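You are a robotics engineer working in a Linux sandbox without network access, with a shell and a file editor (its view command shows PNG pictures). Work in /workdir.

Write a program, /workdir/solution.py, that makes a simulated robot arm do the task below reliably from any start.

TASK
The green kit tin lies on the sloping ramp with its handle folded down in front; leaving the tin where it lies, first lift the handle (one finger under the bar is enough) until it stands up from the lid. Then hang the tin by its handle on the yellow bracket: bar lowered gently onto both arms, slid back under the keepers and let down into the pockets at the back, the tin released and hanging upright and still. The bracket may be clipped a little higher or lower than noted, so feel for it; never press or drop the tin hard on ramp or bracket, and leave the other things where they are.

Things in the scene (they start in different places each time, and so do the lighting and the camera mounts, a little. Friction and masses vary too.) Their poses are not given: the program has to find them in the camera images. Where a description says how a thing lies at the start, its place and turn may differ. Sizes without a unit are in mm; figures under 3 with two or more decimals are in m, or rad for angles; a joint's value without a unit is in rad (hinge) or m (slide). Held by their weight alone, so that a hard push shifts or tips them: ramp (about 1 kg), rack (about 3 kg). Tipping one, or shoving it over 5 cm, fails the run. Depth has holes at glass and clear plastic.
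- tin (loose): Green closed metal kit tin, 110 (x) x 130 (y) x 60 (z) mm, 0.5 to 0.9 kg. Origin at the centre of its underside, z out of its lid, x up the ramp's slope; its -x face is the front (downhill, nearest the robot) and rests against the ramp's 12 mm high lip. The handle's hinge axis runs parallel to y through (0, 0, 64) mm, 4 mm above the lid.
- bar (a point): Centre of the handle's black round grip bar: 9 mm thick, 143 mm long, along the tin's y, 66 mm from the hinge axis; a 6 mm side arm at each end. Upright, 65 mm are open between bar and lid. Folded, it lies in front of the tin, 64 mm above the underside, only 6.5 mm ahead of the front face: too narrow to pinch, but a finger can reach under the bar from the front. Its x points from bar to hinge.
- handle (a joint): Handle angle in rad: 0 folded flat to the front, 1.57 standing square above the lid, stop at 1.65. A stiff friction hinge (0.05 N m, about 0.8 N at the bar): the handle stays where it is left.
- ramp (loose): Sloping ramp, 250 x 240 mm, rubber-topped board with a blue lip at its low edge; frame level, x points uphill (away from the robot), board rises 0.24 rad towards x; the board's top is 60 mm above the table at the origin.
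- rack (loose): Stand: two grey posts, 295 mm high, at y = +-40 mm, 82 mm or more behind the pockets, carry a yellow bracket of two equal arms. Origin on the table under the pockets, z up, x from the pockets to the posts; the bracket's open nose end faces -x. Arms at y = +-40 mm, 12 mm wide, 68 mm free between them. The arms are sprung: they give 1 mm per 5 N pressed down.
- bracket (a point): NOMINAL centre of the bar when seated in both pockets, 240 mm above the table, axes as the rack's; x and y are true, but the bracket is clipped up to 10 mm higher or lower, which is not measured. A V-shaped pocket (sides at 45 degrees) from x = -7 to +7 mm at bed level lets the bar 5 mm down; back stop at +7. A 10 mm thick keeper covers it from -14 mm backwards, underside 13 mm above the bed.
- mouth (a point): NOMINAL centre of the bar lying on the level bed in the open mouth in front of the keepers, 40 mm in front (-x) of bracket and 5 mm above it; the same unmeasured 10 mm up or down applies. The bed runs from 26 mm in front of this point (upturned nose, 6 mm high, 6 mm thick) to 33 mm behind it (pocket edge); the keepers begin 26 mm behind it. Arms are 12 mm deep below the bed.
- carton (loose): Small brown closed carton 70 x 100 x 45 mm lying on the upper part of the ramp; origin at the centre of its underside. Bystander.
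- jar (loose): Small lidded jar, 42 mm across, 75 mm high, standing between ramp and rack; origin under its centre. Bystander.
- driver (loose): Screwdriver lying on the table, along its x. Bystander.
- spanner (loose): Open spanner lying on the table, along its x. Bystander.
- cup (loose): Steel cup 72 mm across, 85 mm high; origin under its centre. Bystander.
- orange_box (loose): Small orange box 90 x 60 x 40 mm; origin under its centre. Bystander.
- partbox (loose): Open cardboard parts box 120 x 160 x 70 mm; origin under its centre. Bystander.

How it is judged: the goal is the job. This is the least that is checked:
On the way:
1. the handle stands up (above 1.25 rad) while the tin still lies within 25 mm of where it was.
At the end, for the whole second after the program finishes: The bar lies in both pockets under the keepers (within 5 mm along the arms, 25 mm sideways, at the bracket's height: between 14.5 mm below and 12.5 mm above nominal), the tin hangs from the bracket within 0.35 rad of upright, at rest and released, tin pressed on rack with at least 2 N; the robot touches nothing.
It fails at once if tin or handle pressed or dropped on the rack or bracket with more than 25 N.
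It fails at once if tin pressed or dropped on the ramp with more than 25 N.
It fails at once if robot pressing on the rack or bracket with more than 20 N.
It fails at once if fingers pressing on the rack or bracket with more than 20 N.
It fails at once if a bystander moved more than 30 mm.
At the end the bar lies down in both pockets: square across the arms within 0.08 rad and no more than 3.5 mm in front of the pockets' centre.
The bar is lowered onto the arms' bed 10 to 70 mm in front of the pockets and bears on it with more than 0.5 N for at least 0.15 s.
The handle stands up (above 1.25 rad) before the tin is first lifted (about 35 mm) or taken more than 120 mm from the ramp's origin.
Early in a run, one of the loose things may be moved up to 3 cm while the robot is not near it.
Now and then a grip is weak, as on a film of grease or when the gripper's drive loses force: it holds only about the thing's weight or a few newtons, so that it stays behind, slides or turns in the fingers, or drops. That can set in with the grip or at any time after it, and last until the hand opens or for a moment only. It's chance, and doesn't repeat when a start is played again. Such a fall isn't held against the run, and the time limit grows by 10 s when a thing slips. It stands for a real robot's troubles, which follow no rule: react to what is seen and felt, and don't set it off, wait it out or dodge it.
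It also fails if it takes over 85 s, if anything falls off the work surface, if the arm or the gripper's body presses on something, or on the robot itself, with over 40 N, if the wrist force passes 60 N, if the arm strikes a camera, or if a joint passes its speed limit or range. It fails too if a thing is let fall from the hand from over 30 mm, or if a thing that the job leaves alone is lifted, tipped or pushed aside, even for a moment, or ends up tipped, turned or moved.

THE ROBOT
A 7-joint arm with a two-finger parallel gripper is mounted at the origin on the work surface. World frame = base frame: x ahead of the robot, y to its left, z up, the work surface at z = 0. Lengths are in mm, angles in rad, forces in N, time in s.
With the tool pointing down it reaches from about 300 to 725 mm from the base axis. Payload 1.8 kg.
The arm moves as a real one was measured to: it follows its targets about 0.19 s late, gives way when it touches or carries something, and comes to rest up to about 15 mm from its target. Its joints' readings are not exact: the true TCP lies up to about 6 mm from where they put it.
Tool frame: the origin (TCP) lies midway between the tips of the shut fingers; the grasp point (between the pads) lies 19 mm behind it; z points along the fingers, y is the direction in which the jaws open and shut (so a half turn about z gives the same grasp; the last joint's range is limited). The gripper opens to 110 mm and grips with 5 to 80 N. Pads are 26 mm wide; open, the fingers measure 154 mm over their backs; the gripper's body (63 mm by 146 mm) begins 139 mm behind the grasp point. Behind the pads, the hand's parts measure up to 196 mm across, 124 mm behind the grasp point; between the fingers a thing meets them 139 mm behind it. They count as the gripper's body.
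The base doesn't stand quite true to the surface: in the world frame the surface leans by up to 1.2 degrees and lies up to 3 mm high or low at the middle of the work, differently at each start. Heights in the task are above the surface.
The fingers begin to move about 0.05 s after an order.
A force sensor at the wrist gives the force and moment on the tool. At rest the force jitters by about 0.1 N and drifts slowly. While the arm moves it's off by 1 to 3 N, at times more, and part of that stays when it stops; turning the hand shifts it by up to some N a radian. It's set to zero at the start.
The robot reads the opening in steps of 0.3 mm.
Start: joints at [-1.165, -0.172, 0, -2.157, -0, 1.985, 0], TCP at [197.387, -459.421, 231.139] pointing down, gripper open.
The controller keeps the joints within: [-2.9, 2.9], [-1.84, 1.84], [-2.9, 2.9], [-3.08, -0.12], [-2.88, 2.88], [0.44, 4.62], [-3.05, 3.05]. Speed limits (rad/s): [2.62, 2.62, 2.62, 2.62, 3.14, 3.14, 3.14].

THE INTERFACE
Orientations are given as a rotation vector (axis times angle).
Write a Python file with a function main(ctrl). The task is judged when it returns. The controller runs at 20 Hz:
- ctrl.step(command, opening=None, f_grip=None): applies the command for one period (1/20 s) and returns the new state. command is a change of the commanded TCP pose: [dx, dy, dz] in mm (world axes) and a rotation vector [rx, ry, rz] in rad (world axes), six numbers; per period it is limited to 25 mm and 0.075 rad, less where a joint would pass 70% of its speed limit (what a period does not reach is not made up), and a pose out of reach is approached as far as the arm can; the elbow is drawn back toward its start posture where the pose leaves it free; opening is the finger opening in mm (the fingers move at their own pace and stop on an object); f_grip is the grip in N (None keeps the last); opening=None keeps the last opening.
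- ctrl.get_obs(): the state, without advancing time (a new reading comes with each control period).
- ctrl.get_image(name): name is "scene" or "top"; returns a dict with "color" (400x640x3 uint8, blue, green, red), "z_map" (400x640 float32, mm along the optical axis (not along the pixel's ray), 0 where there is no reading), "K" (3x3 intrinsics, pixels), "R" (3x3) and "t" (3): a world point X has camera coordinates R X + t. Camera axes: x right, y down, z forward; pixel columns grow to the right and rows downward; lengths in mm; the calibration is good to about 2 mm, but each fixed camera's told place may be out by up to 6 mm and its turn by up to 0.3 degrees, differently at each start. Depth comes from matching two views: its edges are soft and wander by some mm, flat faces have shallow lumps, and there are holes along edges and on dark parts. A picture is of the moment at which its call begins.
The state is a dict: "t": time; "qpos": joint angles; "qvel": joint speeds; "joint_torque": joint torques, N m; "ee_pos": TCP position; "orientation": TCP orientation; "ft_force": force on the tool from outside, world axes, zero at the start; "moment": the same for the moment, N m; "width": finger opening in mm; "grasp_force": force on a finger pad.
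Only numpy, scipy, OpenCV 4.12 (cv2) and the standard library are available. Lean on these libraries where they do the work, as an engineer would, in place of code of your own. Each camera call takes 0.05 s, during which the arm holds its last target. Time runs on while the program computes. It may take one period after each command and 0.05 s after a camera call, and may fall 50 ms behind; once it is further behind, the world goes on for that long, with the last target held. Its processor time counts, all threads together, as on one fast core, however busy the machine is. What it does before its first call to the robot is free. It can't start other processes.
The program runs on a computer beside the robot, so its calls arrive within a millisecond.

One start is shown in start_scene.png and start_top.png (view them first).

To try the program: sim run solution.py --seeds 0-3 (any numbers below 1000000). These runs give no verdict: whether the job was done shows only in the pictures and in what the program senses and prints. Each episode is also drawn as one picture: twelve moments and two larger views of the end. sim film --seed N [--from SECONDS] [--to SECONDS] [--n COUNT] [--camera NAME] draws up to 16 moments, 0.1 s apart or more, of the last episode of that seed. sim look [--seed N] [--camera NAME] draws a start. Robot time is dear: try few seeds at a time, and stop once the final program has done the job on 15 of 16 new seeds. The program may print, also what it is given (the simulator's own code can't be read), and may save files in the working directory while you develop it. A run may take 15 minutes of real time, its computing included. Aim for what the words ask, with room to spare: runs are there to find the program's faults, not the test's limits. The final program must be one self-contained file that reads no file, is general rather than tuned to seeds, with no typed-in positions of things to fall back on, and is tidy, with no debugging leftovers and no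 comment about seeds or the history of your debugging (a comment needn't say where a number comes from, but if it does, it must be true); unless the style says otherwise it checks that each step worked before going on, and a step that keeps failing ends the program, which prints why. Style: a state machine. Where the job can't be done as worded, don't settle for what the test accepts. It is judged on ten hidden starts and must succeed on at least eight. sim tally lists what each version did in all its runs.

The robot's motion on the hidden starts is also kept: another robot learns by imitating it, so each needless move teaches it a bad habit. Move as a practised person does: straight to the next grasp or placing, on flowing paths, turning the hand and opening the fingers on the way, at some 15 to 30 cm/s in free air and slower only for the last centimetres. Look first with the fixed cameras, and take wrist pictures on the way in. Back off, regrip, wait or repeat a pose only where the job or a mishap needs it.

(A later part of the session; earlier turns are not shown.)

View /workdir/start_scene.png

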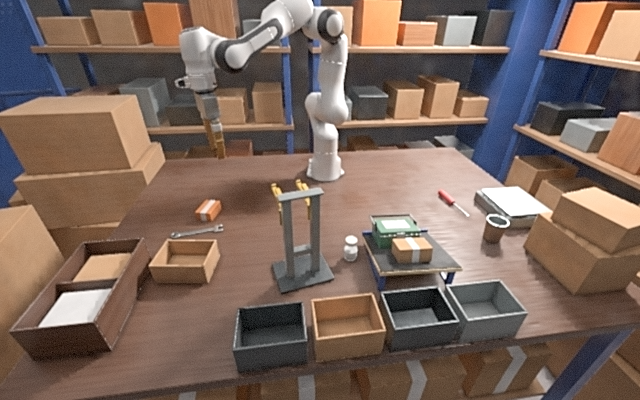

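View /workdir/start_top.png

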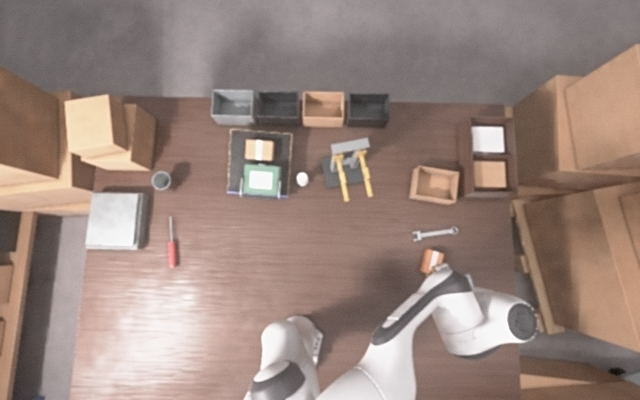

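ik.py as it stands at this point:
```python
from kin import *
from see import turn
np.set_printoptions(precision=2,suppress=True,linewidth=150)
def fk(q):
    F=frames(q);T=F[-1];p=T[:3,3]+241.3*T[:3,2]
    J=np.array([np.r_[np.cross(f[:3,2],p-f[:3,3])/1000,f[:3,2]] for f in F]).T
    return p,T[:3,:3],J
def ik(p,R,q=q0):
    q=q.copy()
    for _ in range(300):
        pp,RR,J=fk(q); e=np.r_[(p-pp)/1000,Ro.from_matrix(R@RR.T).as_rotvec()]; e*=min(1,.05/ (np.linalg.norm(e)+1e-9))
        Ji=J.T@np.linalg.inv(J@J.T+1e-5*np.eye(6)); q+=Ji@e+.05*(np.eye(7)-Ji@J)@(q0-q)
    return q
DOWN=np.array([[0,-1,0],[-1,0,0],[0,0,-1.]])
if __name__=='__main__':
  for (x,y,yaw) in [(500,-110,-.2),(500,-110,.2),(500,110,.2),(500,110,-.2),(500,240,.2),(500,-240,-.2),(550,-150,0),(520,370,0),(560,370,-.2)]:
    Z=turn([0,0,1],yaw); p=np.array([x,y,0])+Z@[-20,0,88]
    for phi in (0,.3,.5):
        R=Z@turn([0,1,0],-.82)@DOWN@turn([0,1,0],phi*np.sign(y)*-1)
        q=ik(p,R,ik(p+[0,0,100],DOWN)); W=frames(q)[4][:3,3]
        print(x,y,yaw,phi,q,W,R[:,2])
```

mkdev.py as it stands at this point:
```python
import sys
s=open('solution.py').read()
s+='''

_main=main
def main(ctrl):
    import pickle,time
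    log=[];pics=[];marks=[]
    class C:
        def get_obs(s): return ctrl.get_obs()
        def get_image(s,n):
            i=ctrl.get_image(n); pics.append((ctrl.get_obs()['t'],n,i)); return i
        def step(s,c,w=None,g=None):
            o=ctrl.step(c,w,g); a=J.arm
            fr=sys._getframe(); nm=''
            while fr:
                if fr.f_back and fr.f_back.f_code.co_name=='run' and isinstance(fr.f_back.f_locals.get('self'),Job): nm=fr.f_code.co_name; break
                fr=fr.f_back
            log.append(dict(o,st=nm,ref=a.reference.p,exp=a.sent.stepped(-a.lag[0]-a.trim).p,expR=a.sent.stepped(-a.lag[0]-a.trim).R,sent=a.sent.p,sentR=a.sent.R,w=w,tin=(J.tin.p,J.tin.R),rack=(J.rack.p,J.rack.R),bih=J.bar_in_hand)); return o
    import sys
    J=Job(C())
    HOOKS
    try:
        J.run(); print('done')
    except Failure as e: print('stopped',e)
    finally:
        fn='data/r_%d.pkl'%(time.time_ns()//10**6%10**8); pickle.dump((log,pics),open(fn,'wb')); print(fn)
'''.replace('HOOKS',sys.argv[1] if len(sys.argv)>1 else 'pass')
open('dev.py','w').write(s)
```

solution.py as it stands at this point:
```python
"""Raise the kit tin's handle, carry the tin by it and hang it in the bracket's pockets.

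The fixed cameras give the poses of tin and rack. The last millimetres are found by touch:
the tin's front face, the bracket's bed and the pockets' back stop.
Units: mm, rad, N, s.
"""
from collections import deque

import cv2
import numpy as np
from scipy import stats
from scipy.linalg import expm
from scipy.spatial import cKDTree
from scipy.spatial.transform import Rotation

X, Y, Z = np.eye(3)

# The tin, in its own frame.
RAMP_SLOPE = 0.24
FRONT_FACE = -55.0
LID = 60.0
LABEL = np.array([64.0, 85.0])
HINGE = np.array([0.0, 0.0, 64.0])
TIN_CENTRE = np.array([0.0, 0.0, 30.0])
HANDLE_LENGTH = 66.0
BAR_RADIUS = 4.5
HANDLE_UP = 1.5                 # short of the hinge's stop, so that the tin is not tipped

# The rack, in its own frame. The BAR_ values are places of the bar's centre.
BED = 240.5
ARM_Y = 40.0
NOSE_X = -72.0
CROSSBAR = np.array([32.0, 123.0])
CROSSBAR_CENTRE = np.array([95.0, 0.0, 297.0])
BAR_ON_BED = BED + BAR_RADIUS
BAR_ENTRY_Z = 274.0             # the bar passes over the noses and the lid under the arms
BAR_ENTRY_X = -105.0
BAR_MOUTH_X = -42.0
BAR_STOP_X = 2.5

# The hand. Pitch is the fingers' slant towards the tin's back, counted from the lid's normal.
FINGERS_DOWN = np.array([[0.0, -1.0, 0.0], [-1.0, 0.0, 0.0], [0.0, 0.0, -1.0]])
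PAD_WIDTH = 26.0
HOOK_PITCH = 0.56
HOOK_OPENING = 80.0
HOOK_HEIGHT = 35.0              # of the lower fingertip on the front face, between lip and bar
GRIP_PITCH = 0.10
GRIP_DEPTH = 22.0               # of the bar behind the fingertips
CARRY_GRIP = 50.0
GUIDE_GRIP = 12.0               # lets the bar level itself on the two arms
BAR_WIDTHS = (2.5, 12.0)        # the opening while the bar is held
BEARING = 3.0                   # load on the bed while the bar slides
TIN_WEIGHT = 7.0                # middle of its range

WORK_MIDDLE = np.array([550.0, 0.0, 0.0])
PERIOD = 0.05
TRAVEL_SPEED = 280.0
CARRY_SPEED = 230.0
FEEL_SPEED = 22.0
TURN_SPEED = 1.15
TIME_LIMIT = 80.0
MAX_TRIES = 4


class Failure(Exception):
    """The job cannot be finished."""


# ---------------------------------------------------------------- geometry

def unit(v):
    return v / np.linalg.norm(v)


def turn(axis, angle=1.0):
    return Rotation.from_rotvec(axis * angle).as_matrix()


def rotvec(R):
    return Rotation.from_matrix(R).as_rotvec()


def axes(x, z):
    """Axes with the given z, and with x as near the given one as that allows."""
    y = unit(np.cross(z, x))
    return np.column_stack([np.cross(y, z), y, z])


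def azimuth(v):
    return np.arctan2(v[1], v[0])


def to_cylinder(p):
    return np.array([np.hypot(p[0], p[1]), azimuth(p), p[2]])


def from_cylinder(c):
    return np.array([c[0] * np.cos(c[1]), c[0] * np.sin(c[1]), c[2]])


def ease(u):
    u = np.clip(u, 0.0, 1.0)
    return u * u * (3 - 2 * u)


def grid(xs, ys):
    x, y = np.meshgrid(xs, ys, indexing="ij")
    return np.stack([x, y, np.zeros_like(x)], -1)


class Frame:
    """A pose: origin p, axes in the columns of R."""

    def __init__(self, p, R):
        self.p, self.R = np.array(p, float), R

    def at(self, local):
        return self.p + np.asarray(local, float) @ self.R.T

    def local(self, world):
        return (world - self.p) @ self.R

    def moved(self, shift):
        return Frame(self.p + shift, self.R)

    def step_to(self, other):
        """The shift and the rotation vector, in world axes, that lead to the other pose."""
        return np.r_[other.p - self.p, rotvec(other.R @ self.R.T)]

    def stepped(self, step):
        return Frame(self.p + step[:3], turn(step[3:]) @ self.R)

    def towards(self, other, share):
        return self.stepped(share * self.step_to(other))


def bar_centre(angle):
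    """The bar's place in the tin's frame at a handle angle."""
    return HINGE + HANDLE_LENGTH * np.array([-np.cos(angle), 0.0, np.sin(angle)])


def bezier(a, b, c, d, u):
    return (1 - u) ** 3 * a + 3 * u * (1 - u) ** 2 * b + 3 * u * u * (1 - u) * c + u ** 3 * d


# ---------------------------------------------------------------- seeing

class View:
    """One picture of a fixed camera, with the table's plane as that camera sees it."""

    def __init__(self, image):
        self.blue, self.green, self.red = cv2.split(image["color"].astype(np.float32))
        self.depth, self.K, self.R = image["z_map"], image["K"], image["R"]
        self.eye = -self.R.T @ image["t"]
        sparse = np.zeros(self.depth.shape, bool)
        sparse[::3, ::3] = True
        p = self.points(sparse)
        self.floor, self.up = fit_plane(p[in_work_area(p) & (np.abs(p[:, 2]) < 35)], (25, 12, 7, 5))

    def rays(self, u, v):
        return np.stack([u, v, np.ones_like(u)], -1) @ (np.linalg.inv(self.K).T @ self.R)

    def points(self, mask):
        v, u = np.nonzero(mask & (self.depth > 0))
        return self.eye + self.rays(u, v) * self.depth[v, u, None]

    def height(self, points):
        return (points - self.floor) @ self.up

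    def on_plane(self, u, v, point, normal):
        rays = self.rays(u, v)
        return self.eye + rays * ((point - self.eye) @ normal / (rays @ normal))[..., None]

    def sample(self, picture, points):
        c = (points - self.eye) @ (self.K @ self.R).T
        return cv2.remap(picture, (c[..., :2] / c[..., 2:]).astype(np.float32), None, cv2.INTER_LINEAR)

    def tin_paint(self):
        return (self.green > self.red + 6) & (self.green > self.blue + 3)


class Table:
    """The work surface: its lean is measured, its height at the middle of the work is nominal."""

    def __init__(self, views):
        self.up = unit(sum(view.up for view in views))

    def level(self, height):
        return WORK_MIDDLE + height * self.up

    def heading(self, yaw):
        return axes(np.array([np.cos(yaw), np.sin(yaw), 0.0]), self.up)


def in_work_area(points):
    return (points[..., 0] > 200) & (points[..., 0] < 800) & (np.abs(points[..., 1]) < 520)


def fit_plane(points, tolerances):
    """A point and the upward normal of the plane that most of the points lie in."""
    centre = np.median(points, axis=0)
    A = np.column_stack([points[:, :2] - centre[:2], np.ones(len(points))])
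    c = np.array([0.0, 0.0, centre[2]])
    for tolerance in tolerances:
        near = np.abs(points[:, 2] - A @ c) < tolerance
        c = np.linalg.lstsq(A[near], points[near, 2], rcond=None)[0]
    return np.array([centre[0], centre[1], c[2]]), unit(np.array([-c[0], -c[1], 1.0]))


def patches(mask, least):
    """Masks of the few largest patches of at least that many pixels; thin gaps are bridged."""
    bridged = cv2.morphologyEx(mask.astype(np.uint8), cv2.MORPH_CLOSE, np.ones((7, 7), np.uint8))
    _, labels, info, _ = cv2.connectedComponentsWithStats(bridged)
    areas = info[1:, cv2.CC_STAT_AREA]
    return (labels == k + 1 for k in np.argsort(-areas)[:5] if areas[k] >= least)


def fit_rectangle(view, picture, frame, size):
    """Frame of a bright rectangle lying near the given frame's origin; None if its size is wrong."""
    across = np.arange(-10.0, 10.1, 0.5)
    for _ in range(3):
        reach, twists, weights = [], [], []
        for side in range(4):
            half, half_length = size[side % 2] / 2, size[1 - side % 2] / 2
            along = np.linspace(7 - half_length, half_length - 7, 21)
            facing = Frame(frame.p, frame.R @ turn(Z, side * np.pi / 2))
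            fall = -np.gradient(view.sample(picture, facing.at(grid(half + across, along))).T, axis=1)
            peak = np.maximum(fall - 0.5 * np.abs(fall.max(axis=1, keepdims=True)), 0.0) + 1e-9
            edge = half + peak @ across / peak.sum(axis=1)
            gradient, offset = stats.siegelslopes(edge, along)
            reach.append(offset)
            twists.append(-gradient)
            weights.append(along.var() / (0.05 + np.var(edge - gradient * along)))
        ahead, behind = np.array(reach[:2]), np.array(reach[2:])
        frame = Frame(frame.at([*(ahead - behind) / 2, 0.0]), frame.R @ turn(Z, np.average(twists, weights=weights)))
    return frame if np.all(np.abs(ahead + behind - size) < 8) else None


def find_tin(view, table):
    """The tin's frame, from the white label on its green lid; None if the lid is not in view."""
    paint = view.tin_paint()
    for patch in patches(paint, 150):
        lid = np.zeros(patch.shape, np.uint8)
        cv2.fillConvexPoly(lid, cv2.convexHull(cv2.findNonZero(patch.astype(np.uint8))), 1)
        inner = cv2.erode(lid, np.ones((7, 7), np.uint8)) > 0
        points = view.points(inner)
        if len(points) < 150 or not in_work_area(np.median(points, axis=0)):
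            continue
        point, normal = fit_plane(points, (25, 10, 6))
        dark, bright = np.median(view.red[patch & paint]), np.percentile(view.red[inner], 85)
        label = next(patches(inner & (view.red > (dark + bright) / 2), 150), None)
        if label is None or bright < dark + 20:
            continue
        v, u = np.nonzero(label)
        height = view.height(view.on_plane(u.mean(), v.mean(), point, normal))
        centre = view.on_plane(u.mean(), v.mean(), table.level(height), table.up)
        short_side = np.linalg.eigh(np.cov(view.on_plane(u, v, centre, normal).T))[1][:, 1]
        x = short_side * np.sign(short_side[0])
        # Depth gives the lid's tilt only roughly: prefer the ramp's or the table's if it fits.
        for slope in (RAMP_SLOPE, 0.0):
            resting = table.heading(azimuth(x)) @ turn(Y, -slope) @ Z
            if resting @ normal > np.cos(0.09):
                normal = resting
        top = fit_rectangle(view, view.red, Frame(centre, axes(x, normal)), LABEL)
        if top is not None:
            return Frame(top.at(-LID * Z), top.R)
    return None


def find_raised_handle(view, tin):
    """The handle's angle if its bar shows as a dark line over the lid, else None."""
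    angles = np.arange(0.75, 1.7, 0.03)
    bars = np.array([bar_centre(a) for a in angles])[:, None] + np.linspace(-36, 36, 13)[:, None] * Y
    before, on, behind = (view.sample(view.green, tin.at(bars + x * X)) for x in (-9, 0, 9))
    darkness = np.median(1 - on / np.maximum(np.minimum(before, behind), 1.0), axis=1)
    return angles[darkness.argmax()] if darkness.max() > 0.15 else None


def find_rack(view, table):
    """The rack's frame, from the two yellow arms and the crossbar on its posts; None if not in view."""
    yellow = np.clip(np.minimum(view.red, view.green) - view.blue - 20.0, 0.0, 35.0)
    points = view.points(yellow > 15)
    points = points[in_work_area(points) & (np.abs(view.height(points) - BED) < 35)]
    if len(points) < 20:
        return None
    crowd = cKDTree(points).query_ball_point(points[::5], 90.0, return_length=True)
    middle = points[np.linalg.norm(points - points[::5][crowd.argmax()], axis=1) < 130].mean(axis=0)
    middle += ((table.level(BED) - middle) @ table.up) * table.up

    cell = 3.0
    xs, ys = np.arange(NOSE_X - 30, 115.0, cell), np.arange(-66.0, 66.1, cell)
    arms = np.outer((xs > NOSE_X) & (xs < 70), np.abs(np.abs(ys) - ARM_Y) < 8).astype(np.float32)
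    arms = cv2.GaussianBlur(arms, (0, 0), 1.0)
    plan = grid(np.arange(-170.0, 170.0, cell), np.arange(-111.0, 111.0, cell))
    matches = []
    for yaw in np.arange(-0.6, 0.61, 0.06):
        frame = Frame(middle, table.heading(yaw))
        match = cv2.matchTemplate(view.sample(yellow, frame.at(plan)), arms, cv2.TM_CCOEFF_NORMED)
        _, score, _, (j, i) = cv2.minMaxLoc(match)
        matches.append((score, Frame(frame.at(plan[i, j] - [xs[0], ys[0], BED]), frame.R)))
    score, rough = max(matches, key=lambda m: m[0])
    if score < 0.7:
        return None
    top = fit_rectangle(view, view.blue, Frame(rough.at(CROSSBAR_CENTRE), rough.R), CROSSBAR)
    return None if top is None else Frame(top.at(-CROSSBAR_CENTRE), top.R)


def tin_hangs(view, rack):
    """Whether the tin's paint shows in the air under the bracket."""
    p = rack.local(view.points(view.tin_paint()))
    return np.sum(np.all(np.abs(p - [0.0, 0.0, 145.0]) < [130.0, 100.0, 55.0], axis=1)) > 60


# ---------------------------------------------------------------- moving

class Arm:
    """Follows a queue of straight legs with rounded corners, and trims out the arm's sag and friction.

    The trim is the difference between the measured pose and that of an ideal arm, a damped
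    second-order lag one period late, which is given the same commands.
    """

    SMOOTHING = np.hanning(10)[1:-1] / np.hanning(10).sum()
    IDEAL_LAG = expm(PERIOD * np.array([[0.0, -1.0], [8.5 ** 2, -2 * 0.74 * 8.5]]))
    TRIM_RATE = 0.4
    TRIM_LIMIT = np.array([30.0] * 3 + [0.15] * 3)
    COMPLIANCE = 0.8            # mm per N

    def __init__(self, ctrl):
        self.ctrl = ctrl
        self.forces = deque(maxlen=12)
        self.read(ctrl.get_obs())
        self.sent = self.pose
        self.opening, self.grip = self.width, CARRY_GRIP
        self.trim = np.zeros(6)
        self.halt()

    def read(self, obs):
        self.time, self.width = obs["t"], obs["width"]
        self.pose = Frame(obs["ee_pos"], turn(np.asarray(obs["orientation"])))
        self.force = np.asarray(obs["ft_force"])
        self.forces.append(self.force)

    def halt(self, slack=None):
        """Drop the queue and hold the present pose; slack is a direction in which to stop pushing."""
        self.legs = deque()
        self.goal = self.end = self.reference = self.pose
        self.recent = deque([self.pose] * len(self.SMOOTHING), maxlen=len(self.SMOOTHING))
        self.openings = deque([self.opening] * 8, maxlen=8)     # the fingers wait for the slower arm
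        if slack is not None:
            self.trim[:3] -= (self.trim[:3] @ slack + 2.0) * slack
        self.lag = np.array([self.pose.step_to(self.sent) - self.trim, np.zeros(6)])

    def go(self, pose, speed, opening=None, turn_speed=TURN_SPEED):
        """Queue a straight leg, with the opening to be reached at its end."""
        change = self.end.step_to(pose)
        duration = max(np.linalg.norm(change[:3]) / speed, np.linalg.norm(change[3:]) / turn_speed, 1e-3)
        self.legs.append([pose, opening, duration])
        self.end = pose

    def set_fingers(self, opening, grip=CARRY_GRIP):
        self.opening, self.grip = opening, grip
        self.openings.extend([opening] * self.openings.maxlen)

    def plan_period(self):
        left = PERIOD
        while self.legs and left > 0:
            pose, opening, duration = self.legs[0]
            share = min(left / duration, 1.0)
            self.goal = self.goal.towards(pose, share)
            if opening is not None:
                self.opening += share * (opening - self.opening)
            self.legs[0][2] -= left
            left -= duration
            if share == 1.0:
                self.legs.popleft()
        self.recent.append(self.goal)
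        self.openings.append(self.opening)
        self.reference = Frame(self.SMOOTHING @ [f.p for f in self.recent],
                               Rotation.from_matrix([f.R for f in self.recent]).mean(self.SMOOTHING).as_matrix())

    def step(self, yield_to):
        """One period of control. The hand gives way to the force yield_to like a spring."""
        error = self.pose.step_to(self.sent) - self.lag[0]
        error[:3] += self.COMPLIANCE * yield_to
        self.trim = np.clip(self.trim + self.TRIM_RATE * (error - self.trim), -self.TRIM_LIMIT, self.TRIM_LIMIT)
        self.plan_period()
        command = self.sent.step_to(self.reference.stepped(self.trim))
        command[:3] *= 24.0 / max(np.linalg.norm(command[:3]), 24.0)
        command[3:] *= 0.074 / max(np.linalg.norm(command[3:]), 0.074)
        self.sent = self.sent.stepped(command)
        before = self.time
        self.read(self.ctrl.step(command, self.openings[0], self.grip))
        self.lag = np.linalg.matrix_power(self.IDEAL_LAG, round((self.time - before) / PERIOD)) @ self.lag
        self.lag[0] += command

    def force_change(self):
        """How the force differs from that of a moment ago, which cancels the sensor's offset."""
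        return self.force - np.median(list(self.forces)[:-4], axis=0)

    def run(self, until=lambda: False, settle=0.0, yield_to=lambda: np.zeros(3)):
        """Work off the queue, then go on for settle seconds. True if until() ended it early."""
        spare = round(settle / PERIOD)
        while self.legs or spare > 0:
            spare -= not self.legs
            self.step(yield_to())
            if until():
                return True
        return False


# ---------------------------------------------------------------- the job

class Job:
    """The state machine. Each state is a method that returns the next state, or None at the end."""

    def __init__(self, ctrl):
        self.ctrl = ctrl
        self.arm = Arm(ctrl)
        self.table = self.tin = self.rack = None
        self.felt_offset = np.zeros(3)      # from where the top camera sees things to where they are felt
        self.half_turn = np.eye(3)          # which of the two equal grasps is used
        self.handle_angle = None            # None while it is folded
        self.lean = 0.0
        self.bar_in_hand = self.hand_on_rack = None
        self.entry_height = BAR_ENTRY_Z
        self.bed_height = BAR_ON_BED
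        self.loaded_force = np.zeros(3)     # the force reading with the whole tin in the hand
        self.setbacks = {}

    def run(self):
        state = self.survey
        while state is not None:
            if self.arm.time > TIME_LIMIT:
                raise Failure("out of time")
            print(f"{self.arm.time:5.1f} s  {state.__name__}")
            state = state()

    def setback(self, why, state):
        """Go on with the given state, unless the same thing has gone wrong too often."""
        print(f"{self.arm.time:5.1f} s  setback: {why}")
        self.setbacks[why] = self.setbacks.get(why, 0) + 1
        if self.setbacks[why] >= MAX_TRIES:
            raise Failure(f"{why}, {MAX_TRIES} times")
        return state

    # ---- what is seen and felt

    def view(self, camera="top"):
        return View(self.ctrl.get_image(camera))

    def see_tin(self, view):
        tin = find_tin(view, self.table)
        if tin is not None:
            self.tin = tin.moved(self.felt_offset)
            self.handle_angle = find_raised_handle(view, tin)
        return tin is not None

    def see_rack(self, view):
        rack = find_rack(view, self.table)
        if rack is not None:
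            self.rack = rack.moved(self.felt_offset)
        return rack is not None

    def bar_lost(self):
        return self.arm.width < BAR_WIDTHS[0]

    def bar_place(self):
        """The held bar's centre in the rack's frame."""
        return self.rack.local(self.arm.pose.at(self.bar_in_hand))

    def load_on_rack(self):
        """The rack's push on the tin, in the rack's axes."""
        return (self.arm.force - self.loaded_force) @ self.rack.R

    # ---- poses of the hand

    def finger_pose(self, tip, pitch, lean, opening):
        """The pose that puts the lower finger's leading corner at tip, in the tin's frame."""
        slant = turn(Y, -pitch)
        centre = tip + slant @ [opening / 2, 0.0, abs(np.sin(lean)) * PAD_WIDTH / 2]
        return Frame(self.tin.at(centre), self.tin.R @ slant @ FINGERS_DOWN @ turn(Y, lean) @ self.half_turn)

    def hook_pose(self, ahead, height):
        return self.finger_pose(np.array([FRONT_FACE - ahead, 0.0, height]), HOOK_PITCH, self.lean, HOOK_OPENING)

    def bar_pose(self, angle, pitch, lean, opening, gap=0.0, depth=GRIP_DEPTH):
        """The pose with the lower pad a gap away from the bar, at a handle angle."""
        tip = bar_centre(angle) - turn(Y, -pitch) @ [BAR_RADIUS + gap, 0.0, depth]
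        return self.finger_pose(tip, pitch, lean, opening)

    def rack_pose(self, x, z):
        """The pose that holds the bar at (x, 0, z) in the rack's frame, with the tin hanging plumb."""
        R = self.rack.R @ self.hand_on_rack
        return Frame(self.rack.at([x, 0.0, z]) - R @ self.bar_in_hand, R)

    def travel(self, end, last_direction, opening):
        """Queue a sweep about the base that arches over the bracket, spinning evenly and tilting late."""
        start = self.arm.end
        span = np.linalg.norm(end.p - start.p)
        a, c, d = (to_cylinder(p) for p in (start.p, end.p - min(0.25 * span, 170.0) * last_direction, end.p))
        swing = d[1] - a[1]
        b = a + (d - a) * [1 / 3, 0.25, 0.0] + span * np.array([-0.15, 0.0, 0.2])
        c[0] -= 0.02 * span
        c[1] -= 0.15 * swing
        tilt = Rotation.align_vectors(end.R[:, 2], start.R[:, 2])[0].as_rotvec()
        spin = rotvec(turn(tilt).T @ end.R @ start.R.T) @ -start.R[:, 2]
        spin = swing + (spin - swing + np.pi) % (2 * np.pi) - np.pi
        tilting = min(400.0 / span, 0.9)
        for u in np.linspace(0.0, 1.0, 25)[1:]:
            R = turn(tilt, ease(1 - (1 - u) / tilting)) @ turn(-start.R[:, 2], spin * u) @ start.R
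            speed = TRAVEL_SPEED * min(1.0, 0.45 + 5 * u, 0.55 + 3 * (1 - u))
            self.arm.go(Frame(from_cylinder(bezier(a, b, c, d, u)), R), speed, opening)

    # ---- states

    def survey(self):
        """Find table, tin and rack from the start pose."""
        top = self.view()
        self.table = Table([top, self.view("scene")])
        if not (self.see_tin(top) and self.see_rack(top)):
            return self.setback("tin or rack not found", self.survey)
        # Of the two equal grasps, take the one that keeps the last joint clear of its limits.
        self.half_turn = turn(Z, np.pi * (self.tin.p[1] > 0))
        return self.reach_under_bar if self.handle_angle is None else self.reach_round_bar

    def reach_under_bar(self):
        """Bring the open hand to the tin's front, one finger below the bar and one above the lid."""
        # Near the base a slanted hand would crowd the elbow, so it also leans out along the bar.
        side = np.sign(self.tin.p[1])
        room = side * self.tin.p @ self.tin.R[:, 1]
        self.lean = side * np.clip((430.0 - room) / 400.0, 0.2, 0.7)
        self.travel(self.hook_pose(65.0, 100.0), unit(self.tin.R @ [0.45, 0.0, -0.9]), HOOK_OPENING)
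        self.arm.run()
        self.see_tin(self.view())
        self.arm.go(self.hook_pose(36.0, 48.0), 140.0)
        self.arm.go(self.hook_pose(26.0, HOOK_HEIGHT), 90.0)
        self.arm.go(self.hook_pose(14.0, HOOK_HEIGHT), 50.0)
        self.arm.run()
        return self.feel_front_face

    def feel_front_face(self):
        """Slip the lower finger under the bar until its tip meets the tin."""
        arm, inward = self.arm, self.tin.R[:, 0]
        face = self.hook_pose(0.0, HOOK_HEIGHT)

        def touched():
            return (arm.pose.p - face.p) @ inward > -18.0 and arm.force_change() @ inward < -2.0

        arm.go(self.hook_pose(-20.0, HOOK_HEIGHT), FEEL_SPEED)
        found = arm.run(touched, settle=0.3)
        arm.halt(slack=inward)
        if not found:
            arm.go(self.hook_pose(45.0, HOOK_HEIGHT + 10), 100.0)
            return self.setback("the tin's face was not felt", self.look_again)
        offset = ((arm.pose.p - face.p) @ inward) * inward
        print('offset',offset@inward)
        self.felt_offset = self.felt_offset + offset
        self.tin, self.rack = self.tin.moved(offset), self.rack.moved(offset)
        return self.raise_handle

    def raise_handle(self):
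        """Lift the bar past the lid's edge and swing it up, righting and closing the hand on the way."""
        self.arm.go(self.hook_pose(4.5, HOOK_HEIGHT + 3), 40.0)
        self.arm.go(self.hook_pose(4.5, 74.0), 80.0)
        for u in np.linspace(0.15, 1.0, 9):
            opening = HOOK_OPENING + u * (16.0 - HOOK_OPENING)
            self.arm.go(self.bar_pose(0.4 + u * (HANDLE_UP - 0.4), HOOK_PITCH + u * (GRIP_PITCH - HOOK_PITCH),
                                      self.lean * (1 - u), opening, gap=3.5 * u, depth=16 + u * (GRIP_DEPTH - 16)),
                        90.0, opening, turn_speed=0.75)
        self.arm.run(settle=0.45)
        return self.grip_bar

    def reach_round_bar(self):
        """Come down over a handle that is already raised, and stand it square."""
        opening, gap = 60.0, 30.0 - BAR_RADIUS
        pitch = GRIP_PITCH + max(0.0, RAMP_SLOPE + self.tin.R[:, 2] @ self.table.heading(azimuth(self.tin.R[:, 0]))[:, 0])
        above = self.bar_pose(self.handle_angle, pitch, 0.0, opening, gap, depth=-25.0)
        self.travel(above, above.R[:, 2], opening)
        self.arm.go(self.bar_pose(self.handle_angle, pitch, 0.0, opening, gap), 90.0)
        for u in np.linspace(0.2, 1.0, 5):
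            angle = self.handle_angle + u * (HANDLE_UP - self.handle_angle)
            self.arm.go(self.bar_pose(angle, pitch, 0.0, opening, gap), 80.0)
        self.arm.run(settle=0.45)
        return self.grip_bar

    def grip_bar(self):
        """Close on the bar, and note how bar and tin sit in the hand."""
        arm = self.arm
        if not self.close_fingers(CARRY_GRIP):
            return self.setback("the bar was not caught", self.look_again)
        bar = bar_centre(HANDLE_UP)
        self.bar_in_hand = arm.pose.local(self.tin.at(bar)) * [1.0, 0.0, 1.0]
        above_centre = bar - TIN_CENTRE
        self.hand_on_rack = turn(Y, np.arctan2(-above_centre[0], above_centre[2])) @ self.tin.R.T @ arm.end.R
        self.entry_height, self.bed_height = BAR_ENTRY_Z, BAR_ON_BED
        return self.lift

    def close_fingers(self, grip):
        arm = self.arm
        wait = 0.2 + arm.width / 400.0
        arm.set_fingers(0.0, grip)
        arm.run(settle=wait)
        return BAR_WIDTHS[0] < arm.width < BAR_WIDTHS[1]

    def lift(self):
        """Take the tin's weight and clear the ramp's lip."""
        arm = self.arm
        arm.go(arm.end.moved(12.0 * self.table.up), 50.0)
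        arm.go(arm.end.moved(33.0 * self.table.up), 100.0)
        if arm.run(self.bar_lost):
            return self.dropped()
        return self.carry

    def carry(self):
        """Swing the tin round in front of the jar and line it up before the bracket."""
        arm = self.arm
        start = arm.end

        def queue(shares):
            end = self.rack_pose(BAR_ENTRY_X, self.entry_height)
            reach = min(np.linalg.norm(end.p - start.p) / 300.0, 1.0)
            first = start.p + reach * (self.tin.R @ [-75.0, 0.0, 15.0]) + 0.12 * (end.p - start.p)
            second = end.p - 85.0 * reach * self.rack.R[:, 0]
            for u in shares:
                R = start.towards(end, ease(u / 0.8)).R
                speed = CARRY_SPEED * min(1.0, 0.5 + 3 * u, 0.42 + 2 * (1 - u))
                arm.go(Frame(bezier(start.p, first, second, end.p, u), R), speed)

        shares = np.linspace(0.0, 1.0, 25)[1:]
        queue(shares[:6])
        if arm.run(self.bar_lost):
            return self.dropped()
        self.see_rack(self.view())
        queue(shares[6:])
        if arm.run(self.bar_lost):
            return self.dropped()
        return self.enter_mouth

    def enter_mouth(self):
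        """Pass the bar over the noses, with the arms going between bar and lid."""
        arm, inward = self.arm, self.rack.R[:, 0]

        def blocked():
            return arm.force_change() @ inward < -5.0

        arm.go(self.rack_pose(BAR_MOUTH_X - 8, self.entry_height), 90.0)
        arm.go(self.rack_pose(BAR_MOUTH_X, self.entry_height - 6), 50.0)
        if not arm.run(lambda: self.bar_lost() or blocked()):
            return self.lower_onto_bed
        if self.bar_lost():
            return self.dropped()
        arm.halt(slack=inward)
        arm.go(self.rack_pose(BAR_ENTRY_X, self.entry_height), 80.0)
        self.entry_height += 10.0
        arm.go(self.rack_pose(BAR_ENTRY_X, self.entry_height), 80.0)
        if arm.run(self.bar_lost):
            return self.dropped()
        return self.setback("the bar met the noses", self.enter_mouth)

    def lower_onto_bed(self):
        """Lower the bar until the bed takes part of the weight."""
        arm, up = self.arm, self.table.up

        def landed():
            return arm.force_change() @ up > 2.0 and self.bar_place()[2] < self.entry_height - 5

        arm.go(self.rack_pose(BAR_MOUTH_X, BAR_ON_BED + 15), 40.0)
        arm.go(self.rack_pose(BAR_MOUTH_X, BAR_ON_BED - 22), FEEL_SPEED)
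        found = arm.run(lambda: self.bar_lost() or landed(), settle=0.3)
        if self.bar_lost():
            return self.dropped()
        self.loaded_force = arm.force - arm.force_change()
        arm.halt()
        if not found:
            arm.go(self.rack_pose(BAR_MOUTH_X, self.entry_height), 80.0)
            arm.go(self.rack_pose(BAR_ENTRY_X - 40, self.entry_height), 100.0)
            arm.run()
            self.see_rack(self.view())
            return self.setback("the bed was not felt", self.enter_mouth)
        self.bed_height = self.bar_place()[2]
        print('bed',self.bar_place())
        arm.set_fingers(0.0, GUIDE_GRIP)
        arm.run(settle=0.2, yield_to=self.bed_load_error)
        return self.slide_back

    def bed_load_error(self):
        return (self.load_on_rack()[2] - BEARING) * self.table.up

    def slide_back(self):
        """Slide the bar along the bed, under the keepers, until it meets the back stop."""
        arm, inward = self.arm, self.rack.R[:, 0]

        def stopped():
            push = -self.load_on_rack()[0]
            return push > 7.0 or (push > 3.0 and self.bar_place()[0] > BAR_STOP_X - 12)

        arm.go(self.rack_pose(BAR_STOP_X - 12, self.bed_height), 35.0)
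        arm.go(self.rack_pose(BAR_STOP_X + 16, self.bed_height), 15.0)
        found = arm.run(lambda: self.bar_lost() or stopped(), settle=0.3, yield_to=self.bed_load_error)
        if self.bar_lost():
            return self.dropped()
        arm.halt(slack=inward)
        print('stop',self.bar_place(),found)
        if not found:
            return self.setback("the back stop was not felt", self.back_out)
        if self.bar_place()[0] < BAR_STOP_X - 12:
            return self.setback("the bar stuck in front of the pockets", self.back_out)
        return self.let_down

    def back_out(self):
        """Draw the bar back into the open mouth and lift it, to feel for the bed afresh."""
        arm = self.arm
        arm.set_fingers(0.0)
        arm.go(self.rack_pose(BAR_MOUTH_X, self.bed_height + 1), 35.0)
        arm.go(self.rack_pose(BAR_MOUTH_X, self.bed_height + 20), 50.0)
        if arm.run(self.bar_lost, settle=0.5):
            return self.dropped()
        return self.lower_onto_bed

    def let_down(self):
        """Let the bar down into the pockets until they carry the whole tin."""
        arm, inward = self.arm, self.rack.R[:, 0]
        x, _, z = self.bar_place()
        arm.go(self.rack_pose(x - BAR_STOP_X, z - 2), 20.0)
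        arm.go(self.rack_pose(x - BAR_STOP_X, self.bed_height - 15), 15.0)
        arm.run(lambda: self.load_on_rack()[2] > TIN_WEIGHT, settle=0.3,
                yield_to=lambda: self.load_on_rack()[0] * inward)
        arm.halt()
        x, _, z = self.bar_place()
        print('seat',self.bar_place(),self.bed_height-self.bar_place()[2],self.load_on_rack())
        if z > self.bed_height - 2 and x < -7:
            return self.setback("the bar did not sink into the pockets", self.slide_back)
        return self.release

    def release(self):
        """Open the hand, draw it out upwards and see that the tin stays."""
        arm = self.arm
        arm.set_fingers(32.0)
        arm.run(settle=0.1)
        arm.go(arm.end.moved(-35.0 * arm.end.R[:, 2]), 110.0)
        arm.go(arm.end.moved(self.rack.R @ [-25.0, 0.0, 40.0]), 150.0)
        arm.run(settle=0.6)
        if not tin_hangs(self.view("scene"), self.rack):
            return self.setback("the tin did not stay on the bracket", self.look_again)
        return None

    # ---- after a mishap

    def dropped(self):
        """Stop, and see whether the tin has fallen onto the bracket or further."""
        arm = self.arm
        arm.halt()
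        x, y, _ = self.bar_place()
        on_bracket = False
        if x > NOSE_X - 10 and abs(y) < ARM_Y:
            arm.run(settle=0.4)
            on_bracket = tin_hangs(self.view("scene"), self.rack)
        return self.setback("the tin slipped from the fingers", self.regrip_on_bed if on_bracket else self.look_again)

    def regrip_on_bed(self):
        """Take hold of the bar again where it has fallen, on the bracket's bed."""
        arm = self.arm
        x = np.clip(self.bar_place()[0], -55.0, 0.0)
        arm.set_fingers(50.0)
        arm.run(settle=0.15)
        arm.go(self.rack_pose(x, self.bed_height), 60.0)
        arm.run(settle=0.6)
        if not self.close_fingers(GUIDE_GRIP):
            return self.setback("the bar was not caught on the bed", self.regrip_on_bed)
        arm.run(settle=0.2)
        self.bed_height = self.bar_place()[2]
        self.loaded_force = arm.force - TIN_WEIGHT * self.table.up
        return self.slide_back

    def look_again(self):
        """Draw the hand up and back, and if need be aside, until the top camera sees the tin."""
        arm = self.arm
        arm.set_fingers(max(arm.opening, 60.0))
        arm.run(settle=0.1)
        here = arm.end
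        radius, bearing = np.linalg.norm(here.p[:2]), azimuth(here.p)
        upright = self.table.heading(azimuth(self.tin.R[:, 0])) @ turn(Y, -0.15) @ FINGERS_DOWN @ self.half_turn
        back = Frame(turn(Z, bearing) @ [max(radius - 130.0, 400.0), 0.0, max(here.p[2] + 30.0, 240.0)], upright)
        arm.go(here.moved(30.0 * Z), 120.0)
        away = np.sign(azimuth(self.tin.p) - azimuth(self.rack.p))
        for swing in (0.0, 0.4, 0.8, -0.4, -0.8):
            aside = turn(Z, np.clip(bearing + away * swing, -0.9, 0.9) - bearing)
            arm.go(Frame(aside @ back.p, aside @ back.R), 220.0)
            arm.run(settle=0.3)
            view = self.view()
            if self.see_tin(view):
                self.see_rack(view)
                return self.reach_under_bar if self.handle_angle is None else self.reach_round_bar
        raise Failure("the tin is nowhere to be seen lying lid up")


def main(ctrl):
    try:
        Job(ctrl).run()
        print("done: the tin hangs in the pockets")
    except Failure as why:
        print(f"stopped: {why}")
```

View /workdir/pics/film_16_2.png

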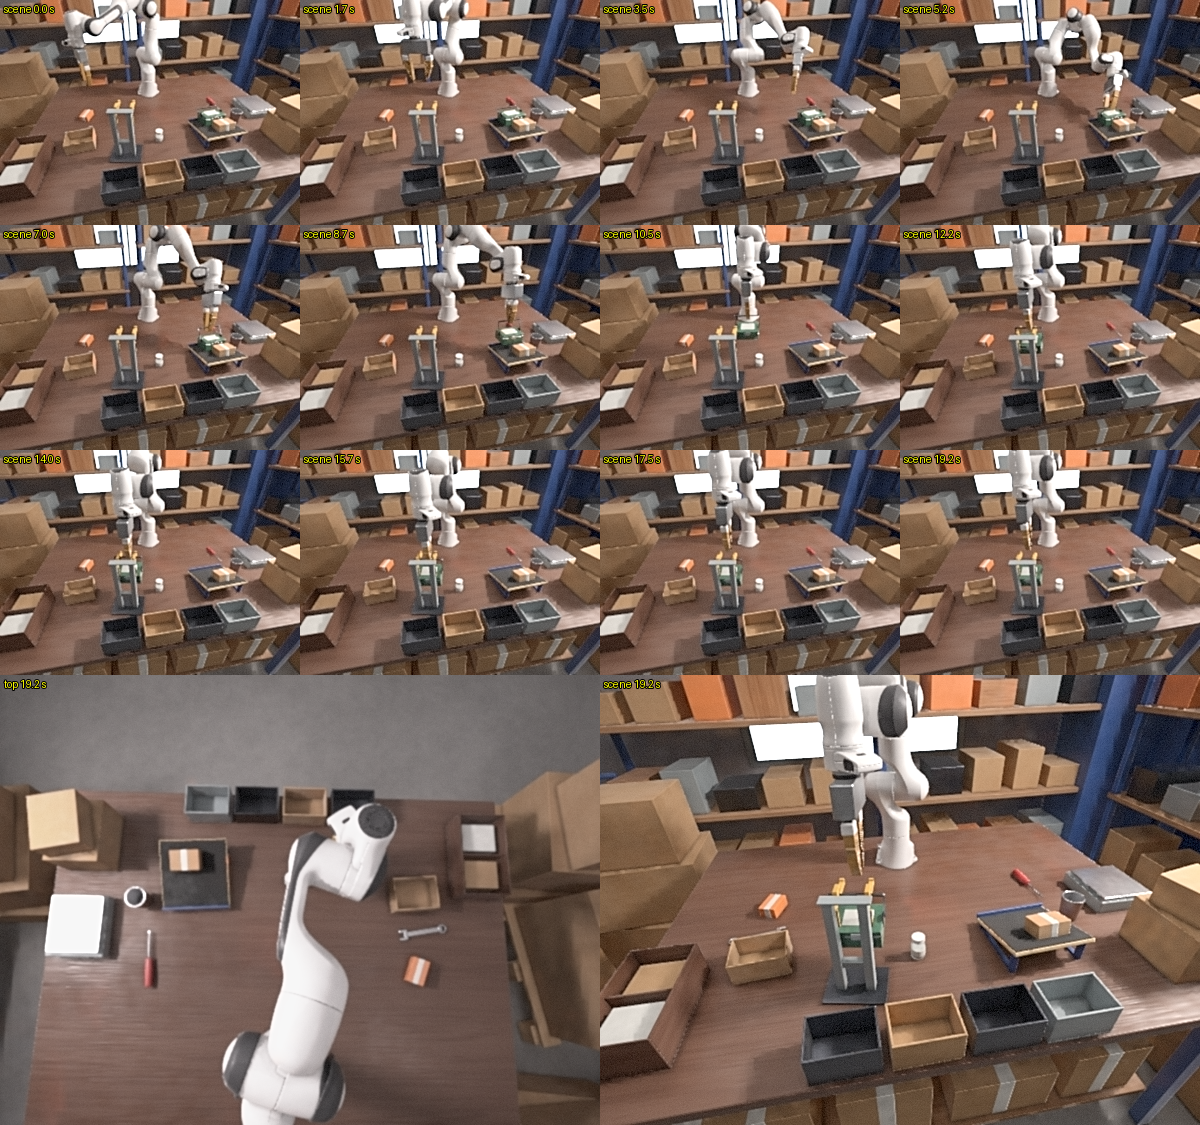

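```bash
cd /workdir; cat > fr.py <<'E'
from ik import *
import pickle,sys
from scipy.linalg import expm
np.set_printoptions(precision=4)
Ad=expm(.05*np.array([[0,-1],[8.5**2,-2*.74*8.5]]))
for f in sys.argv[1:]:
    L=pickle.load(open(f,'rb'))[0]; A=[];b=[];lag=np.zeros((2,6));W=np.array([1,1,1,300,300,300.])
    for k in range(1,len(L)):
        o,p=L[k],L[k-1]
        lag=np.linalg.matrix_power(Ad,round((o['t']-p['t'])/.05))@lag; lag[0]+=np.r_[o['sent']-p['sent'],Ro.from_matrix(o['sentR']@p['sentR'].T).as_rotvec()]
        e=np.r_[o['sent']-o['ee_pos'],(Ro.from_matrix(o['sentR'])*Ro.from_rotvec(o['orientation']).inv()).as_rotvec()]-lag[0]
        if o['st'] in('reach_under_bar','feel_front_face','release','raise_handle','carry','enter_mouth','lower_onto_bed') and k>10:
            J=fk(o['qpos'])[2]*np.array([1000]*3+[1]*3)[:,None]
            s=np.mean([np.tanh(L[j]['qvel']/.01) for j in range(k-3,k+1)],0)
            load=o['st'] in('carry','enter_mouth','lower_onto_bed')
            A.append(np.c_[J*s,J*o['qvel'],load*J*J[2]/1000]*W[:,None]);b.append(e*W)
    A=np.vstack(A);b=np.concatenate(b);R=np.eye(21)*np.r_[[100]*7,[30]*7,[20]*7];c=np.linalg.lstsq(np.r_[A,R],np.r_[b,np.zeros(21)],rcond=None)[0];print(c.reshape(3,7),b.std(),(A@c-b).std())
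E
python3 fr.py data/r_15850553.pkl data/r_15850633.pkl data/r_15848691.pkl
```

```text
[[ 0.0006  0.0003 -0.0003 -0.0013  0.0153  0.0116  0.0206]
 [-0.0166  0.0473 -0.0202  0.0437 -0.0076 -0.0215 -0.0087]
 [-0.      0.0217  0.039   0.033  -0.1929 -0.1339 -0.    ]] 5.769262120167968 3.461897841563053
[[ 0.0036 -0.0002  0.0009  0.0025  0.0153  0.0184  0.0168]
 [-0.0286  0.0317 -0.0006  0.0207 -0.0092 -0.0415  0.0009]
 [ 0.      0.0124  0.0877  0.0384 -0.128  -0.1038  0.    ]] 5.363822514579617 2.8280950266218827
[[ 0.0009 -0.0004  0.0018  0.0003  0.004   0.0178  0.0108]
 [-0.0131  0.0714 -0.0194  0.027   0.0162 -0.0353  0.0138]
 [ 0.      0.0083  0.0938  0.0707 -0.2098 -0.1669  0.    ]] 6.551255337616791 3.493139591896843
```

```bash
cd /workdir; python3 - <<'E'
s=open('solution.py').read()
s=s.replace('''class Arm:
''','''def jacobian(joints, tcp):
    """Motion of the TCP (mm, rad) per joint angle, from the arm's Denavit-Hartenberg links."""
    frame, columns = Frame(np.zeros(3), np.eye(3)), []
    for (length, offset, twist), angle in zip(LINKS, joints):
        R = frame.R @ turn(X, twist * np.pi / 2)
        frame = Frame(frame.at(length * X) + offset * R[:, 2], R @ turn(Z, angle))
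        columns.append(np.r_[np.cross(R[:, 2], tcp - frame.p), R[:, 2]])
    return np.column_stack(columns)


class Arm:
''')
s=s.replace('''WORK_MIDDLE =''','''# The arm. A link is (length, offset, twist in quarter turns).
LINKS = ((0, 333, 0), (0, 0, -1), (0, 316, 1), (82.5, 0, 1), (-82.5, 384, -1), (0, 0, 1), (88, 107, 1))
JOINT_FRICTION = np.array([0.002, 0.004, 0.002, 0.003, 0.012, 0.012, 0.013])    # lag of a moving joint
WORK_MIDDLE =''')
s=s.replace('''    The trim is the difference between the measured pose and that of an ideal arm, a damped
    second-order lag one period late, which is given the same commands.
''','''    The target leads each joint by its usual friction. The trim makes up the rest: it is the
    difference between the measured pose and that of an ideal arm, a damped second-order lag
    one period late, which is given the same commands.
''')
s=s.replace("        self.trim = np.zeros(6)\n","        self.trim, self.lead = np.zeros(6), np.zeros(6)\n        self.joint_directions = np.zeros(7)\n")
s=s.replace('''self.time, self.width = obs["t"], obs["width"]''','''self.time, self.width, self.joints = obs["t"], obs["width"], obs["qpos"]''')
s=s.replace('''        self.plan_period()
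        command = self.sent.step_to(self.reference.stepped(self.trim))
        command[:3] *= 24.0 / max(np.linalg.norm(command[:3]), 24.0)
        command[3:] *= 0.074 / max(np.linalg.norm(command[3:]), 0.074)
        self.sent = self.sent.stepped(command)
        before = self.time
        self.read(self.ctrl.step(command, self.openings[0], self.grip))
''','''        previous = self.reference
        self.plan_period()
        command = self.sent.step_to(self.reference.stepped(self.trim))
        command[:3] *= 22.0 / max(np.linalg.norm(command[:3]), 22.0)
        command[3:] *= 0.07 / max(np.linalg.norm(command[3:]), 0.07)
        self.sent = self.sent.stepped(command)
        lead_change = self.friction_lead(previous.step_to(self.reference)) - self.lead
        self.lead += lead_change
        before = self.time
        self.read(self.ctrl.step(command + lead_change, self.openings[0], self.grip))
''')
s=s.replace('''    def step(self, yield_to):''','''    def friction_lead(self, motion):
        """How far the target has to lead for the joints to overcome their friction in this motion."""
        J = jacobian(self.joints, self.pose.p)
        swing = np.clip(np.linalg.pinv(J) @ motion / 0.001, -0.7, 0.7)
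        self.joint_directions = np.clip(self.joint_directions + swing, -1.0, 1.0)
        return J @ (JOINT_FRICTION * self.joint_directions)

    def step(self, yield_to):''')
s=s.replace("(self.trim[:3] @ slack + 2.0)","(self.trim[:3] @ slack)")
s=s.replace('''    def distance_left(self):
        return np.linalg.norm(self.end.p - self.pose.p)

''','')
a=s.index("        for u in np.linspace(0.15, 1.0, 9):"); b=s.index("        self.arm.run(settle=0.45)\n        return self.grip_bar")
s=s[:a]+'''        for u in np.linspace(0.1, 1.0, 10):
            # The pad slides deeper over the bar only late, when its friction no longer holds the handle down.
            late = ease((u - 0.3) / 0.7)
            opening = HOOK_OPENING + u * (16.0 - HOOK_OPENING)
            pose = self.bar_pose(0.4 + u * (HANDLE_UP - 0.4), HOOK_PITCH + u * (GRIP_PITCH - HOOK_PITCH),
                                 self.lean * (1 - u) ** 1.5, opening, 3.5 * late, 15.0 + late * (GRIP_DEPTH - 15.0))
            self.arm.go(pose, 90.0, opening, turn_speed=0.8)
'''+s[b:]
s=s.replace('''            push = -self.load_on_rack()[0]
            return push > 7.0 or (push > 3.0 and self.bar_place()[0] > BAR_STOP_X - 12)

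        arm.go(self.rack_pose(BAR_STOP_X - 12, self.bed_height), 35.0)
        arm.go(self.rack_pose(BAR_STOP_X + 16, self.bed_height), 15.0)''','''            along, _, bearing = self.load_on_rack()
            push = -along - 0.5 * max(bearing, 0.0)     # without the bed's friction
            return push > (2.3 if self.bar_place()[0] > BAR_STOP_X - 12 else 5.0)

        arm.go(self.rack_pose(max(BAR_STOP_X - 10, self.bar_place()[0]), self.bed_height), 40.0)
        arm.go(self.rack_pose(BAR_STOP_X + 18, self.bed_height), 18.0)''')
s=s.replace('''        x, _, z = self.bar_place()
        arm.go(self.rack_pose(x - BAR_STOP_X, z - 2), 20.0)
        arm.go(self.rack_pose(x - BAR_STOP_X, self.bed_height - 15), 15.0)''','''        stop_x, _, z = self.bar_place()
        arm.go(self.rack_pose(stop_x - BAR_STOP_X, z - 2), 20.0)
        arm.go(self.rack_pose(stop_x - BAR_STOP_X, self.bed_height - 15), 15.0)''')
s=s.replace('''        x, _, z = self.bar_place()
        print('seat\'''','''        print('seat\'''')
s=s.replace('''        if z > self.bed_height - 2 and x < -7:
''','''        # A bar that slips in the fingers sinks unnoticed; then the same stop met twice has to do.
        sunk = self.bar_place()[2] < self.bed_height - 3
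        same_stop, self.last_stop_x = abs(stop_x - self.last_stop_x) < 2.5, stop_x
        if not (sunk or same_stop):
''')
s=s.replace("        self.bed_height = BAR_ON_BED\n        self.loaded","        self.bed_height = BAR_ON_BED\n        self.last_stop_x = np.inf\n        self.loaded")
open('solution.py','w').write(s)
E
python3 mkdev.py; sim run dev.py --seeds 1,3,4 || sim run dev.py --seeds 3-4
```

```text
seed 1: ran (18.0 s, 0.05 s of it while the program computed)
  peaks (forces smoothed over 0.04 s; joint_speed as a share of its limit): {'wrist_N': 10.86, 'joint_speed': 0.49}
  printed:
      0.0 s  survey
      0.0 s  reach_under_bar
      2.7 s  feel_front_face
    offset 3.3344492978467906
      3.9 s  raise_handle
      5.8 s  grip_bar
      6.0 s  lift
      6.7 s  carry
      9.3 s  enter_mouth
     10.2 s  lower_onto_bed
    bed [-3.92924213e+01  1.37531331e-01  2.42144666e+02]
     11.9 s  slide_back
    stop [  9.55115766  -0.27300214 239.36484533] True
     14.3 s  let_down
    seat [  7.43557906   5.39453475 235.7891763 ] 6.355489560160919 [-1.5509651   1.89981397  7.32481757]
     15.3 s  release
    done
    data/r_15992999.pkl
seed 3: ran (16.8 s, 0.05 s of it while the program computed)
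  peaks (forces smoothed over 0.04 s; joint_speed as a share of its limit): {'wrist_N': 12.69, 'joint_speed': 0.51}
  printed:
      0.0 s  survey
      0.0 s  reach_under_bar
      2.5 s  feel_front_face
    offset -0.015934220557059786
      3.5 s  raise_handle
      5.5 s  grip_bar
      5.8 s  lift
      6.4 s  carry
      8.8 s  enter_mouth
      9.7 s  lower_onto_bed
    bed [-37.48938028   0.60476817 249.50947462]
     10.9 s  slide_back
    stop [  8.1024772    0.4348087  247.55897887] True
     13.2 s  let_down
    seat [  5.51382426   2.1805046  243.38677283] 6.122701794736457 [-2.00379157  0.77375189  7.67376774]
     14.1 s  release
    done
    data/r_15990135.pkl
seed 4: ran (20.0 s)
  peaks (forces smoothed over 0.04 s; joint_speed as a share of its limit): {'wrist_N': 14.2, 'joint_speed': 0.54}
  printed:
      0.0 s  survey
      0.0 s  reach_under_bar
      4.7 s  feel_front_face
    offset 7.0132335213368355
      6.1 s  raise_handle
      7.8 s  grip_bar
      8.1 s  lift
      8.7 s  carry
     11.6 s  enter_mouth
     12.4 s  lower_onto_bed
    bed [-40.00964477  -0.61182279 241.75303881]
     14.2 s  slide_back
    stop [ 5.54660625e+00 -1.03627708e-01  2.39323315e+02] True
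     16.3 s  let_down
    seat [  3.05673299  -0.48734853 235.38903856] 6.364000247387139 [-1.20612258  0.30369051  7.05151151]
     17.3 s  release
    done
    data/r_15995768.pkl
seed 1 drawn, picture: /workdir/pics/film_19_1.png
seed 3 drawn, picture: /workdir/pics/film_19_3.png
seed 4 drawn, picture: /workdir/pics/film_19_4.png
3 run
```

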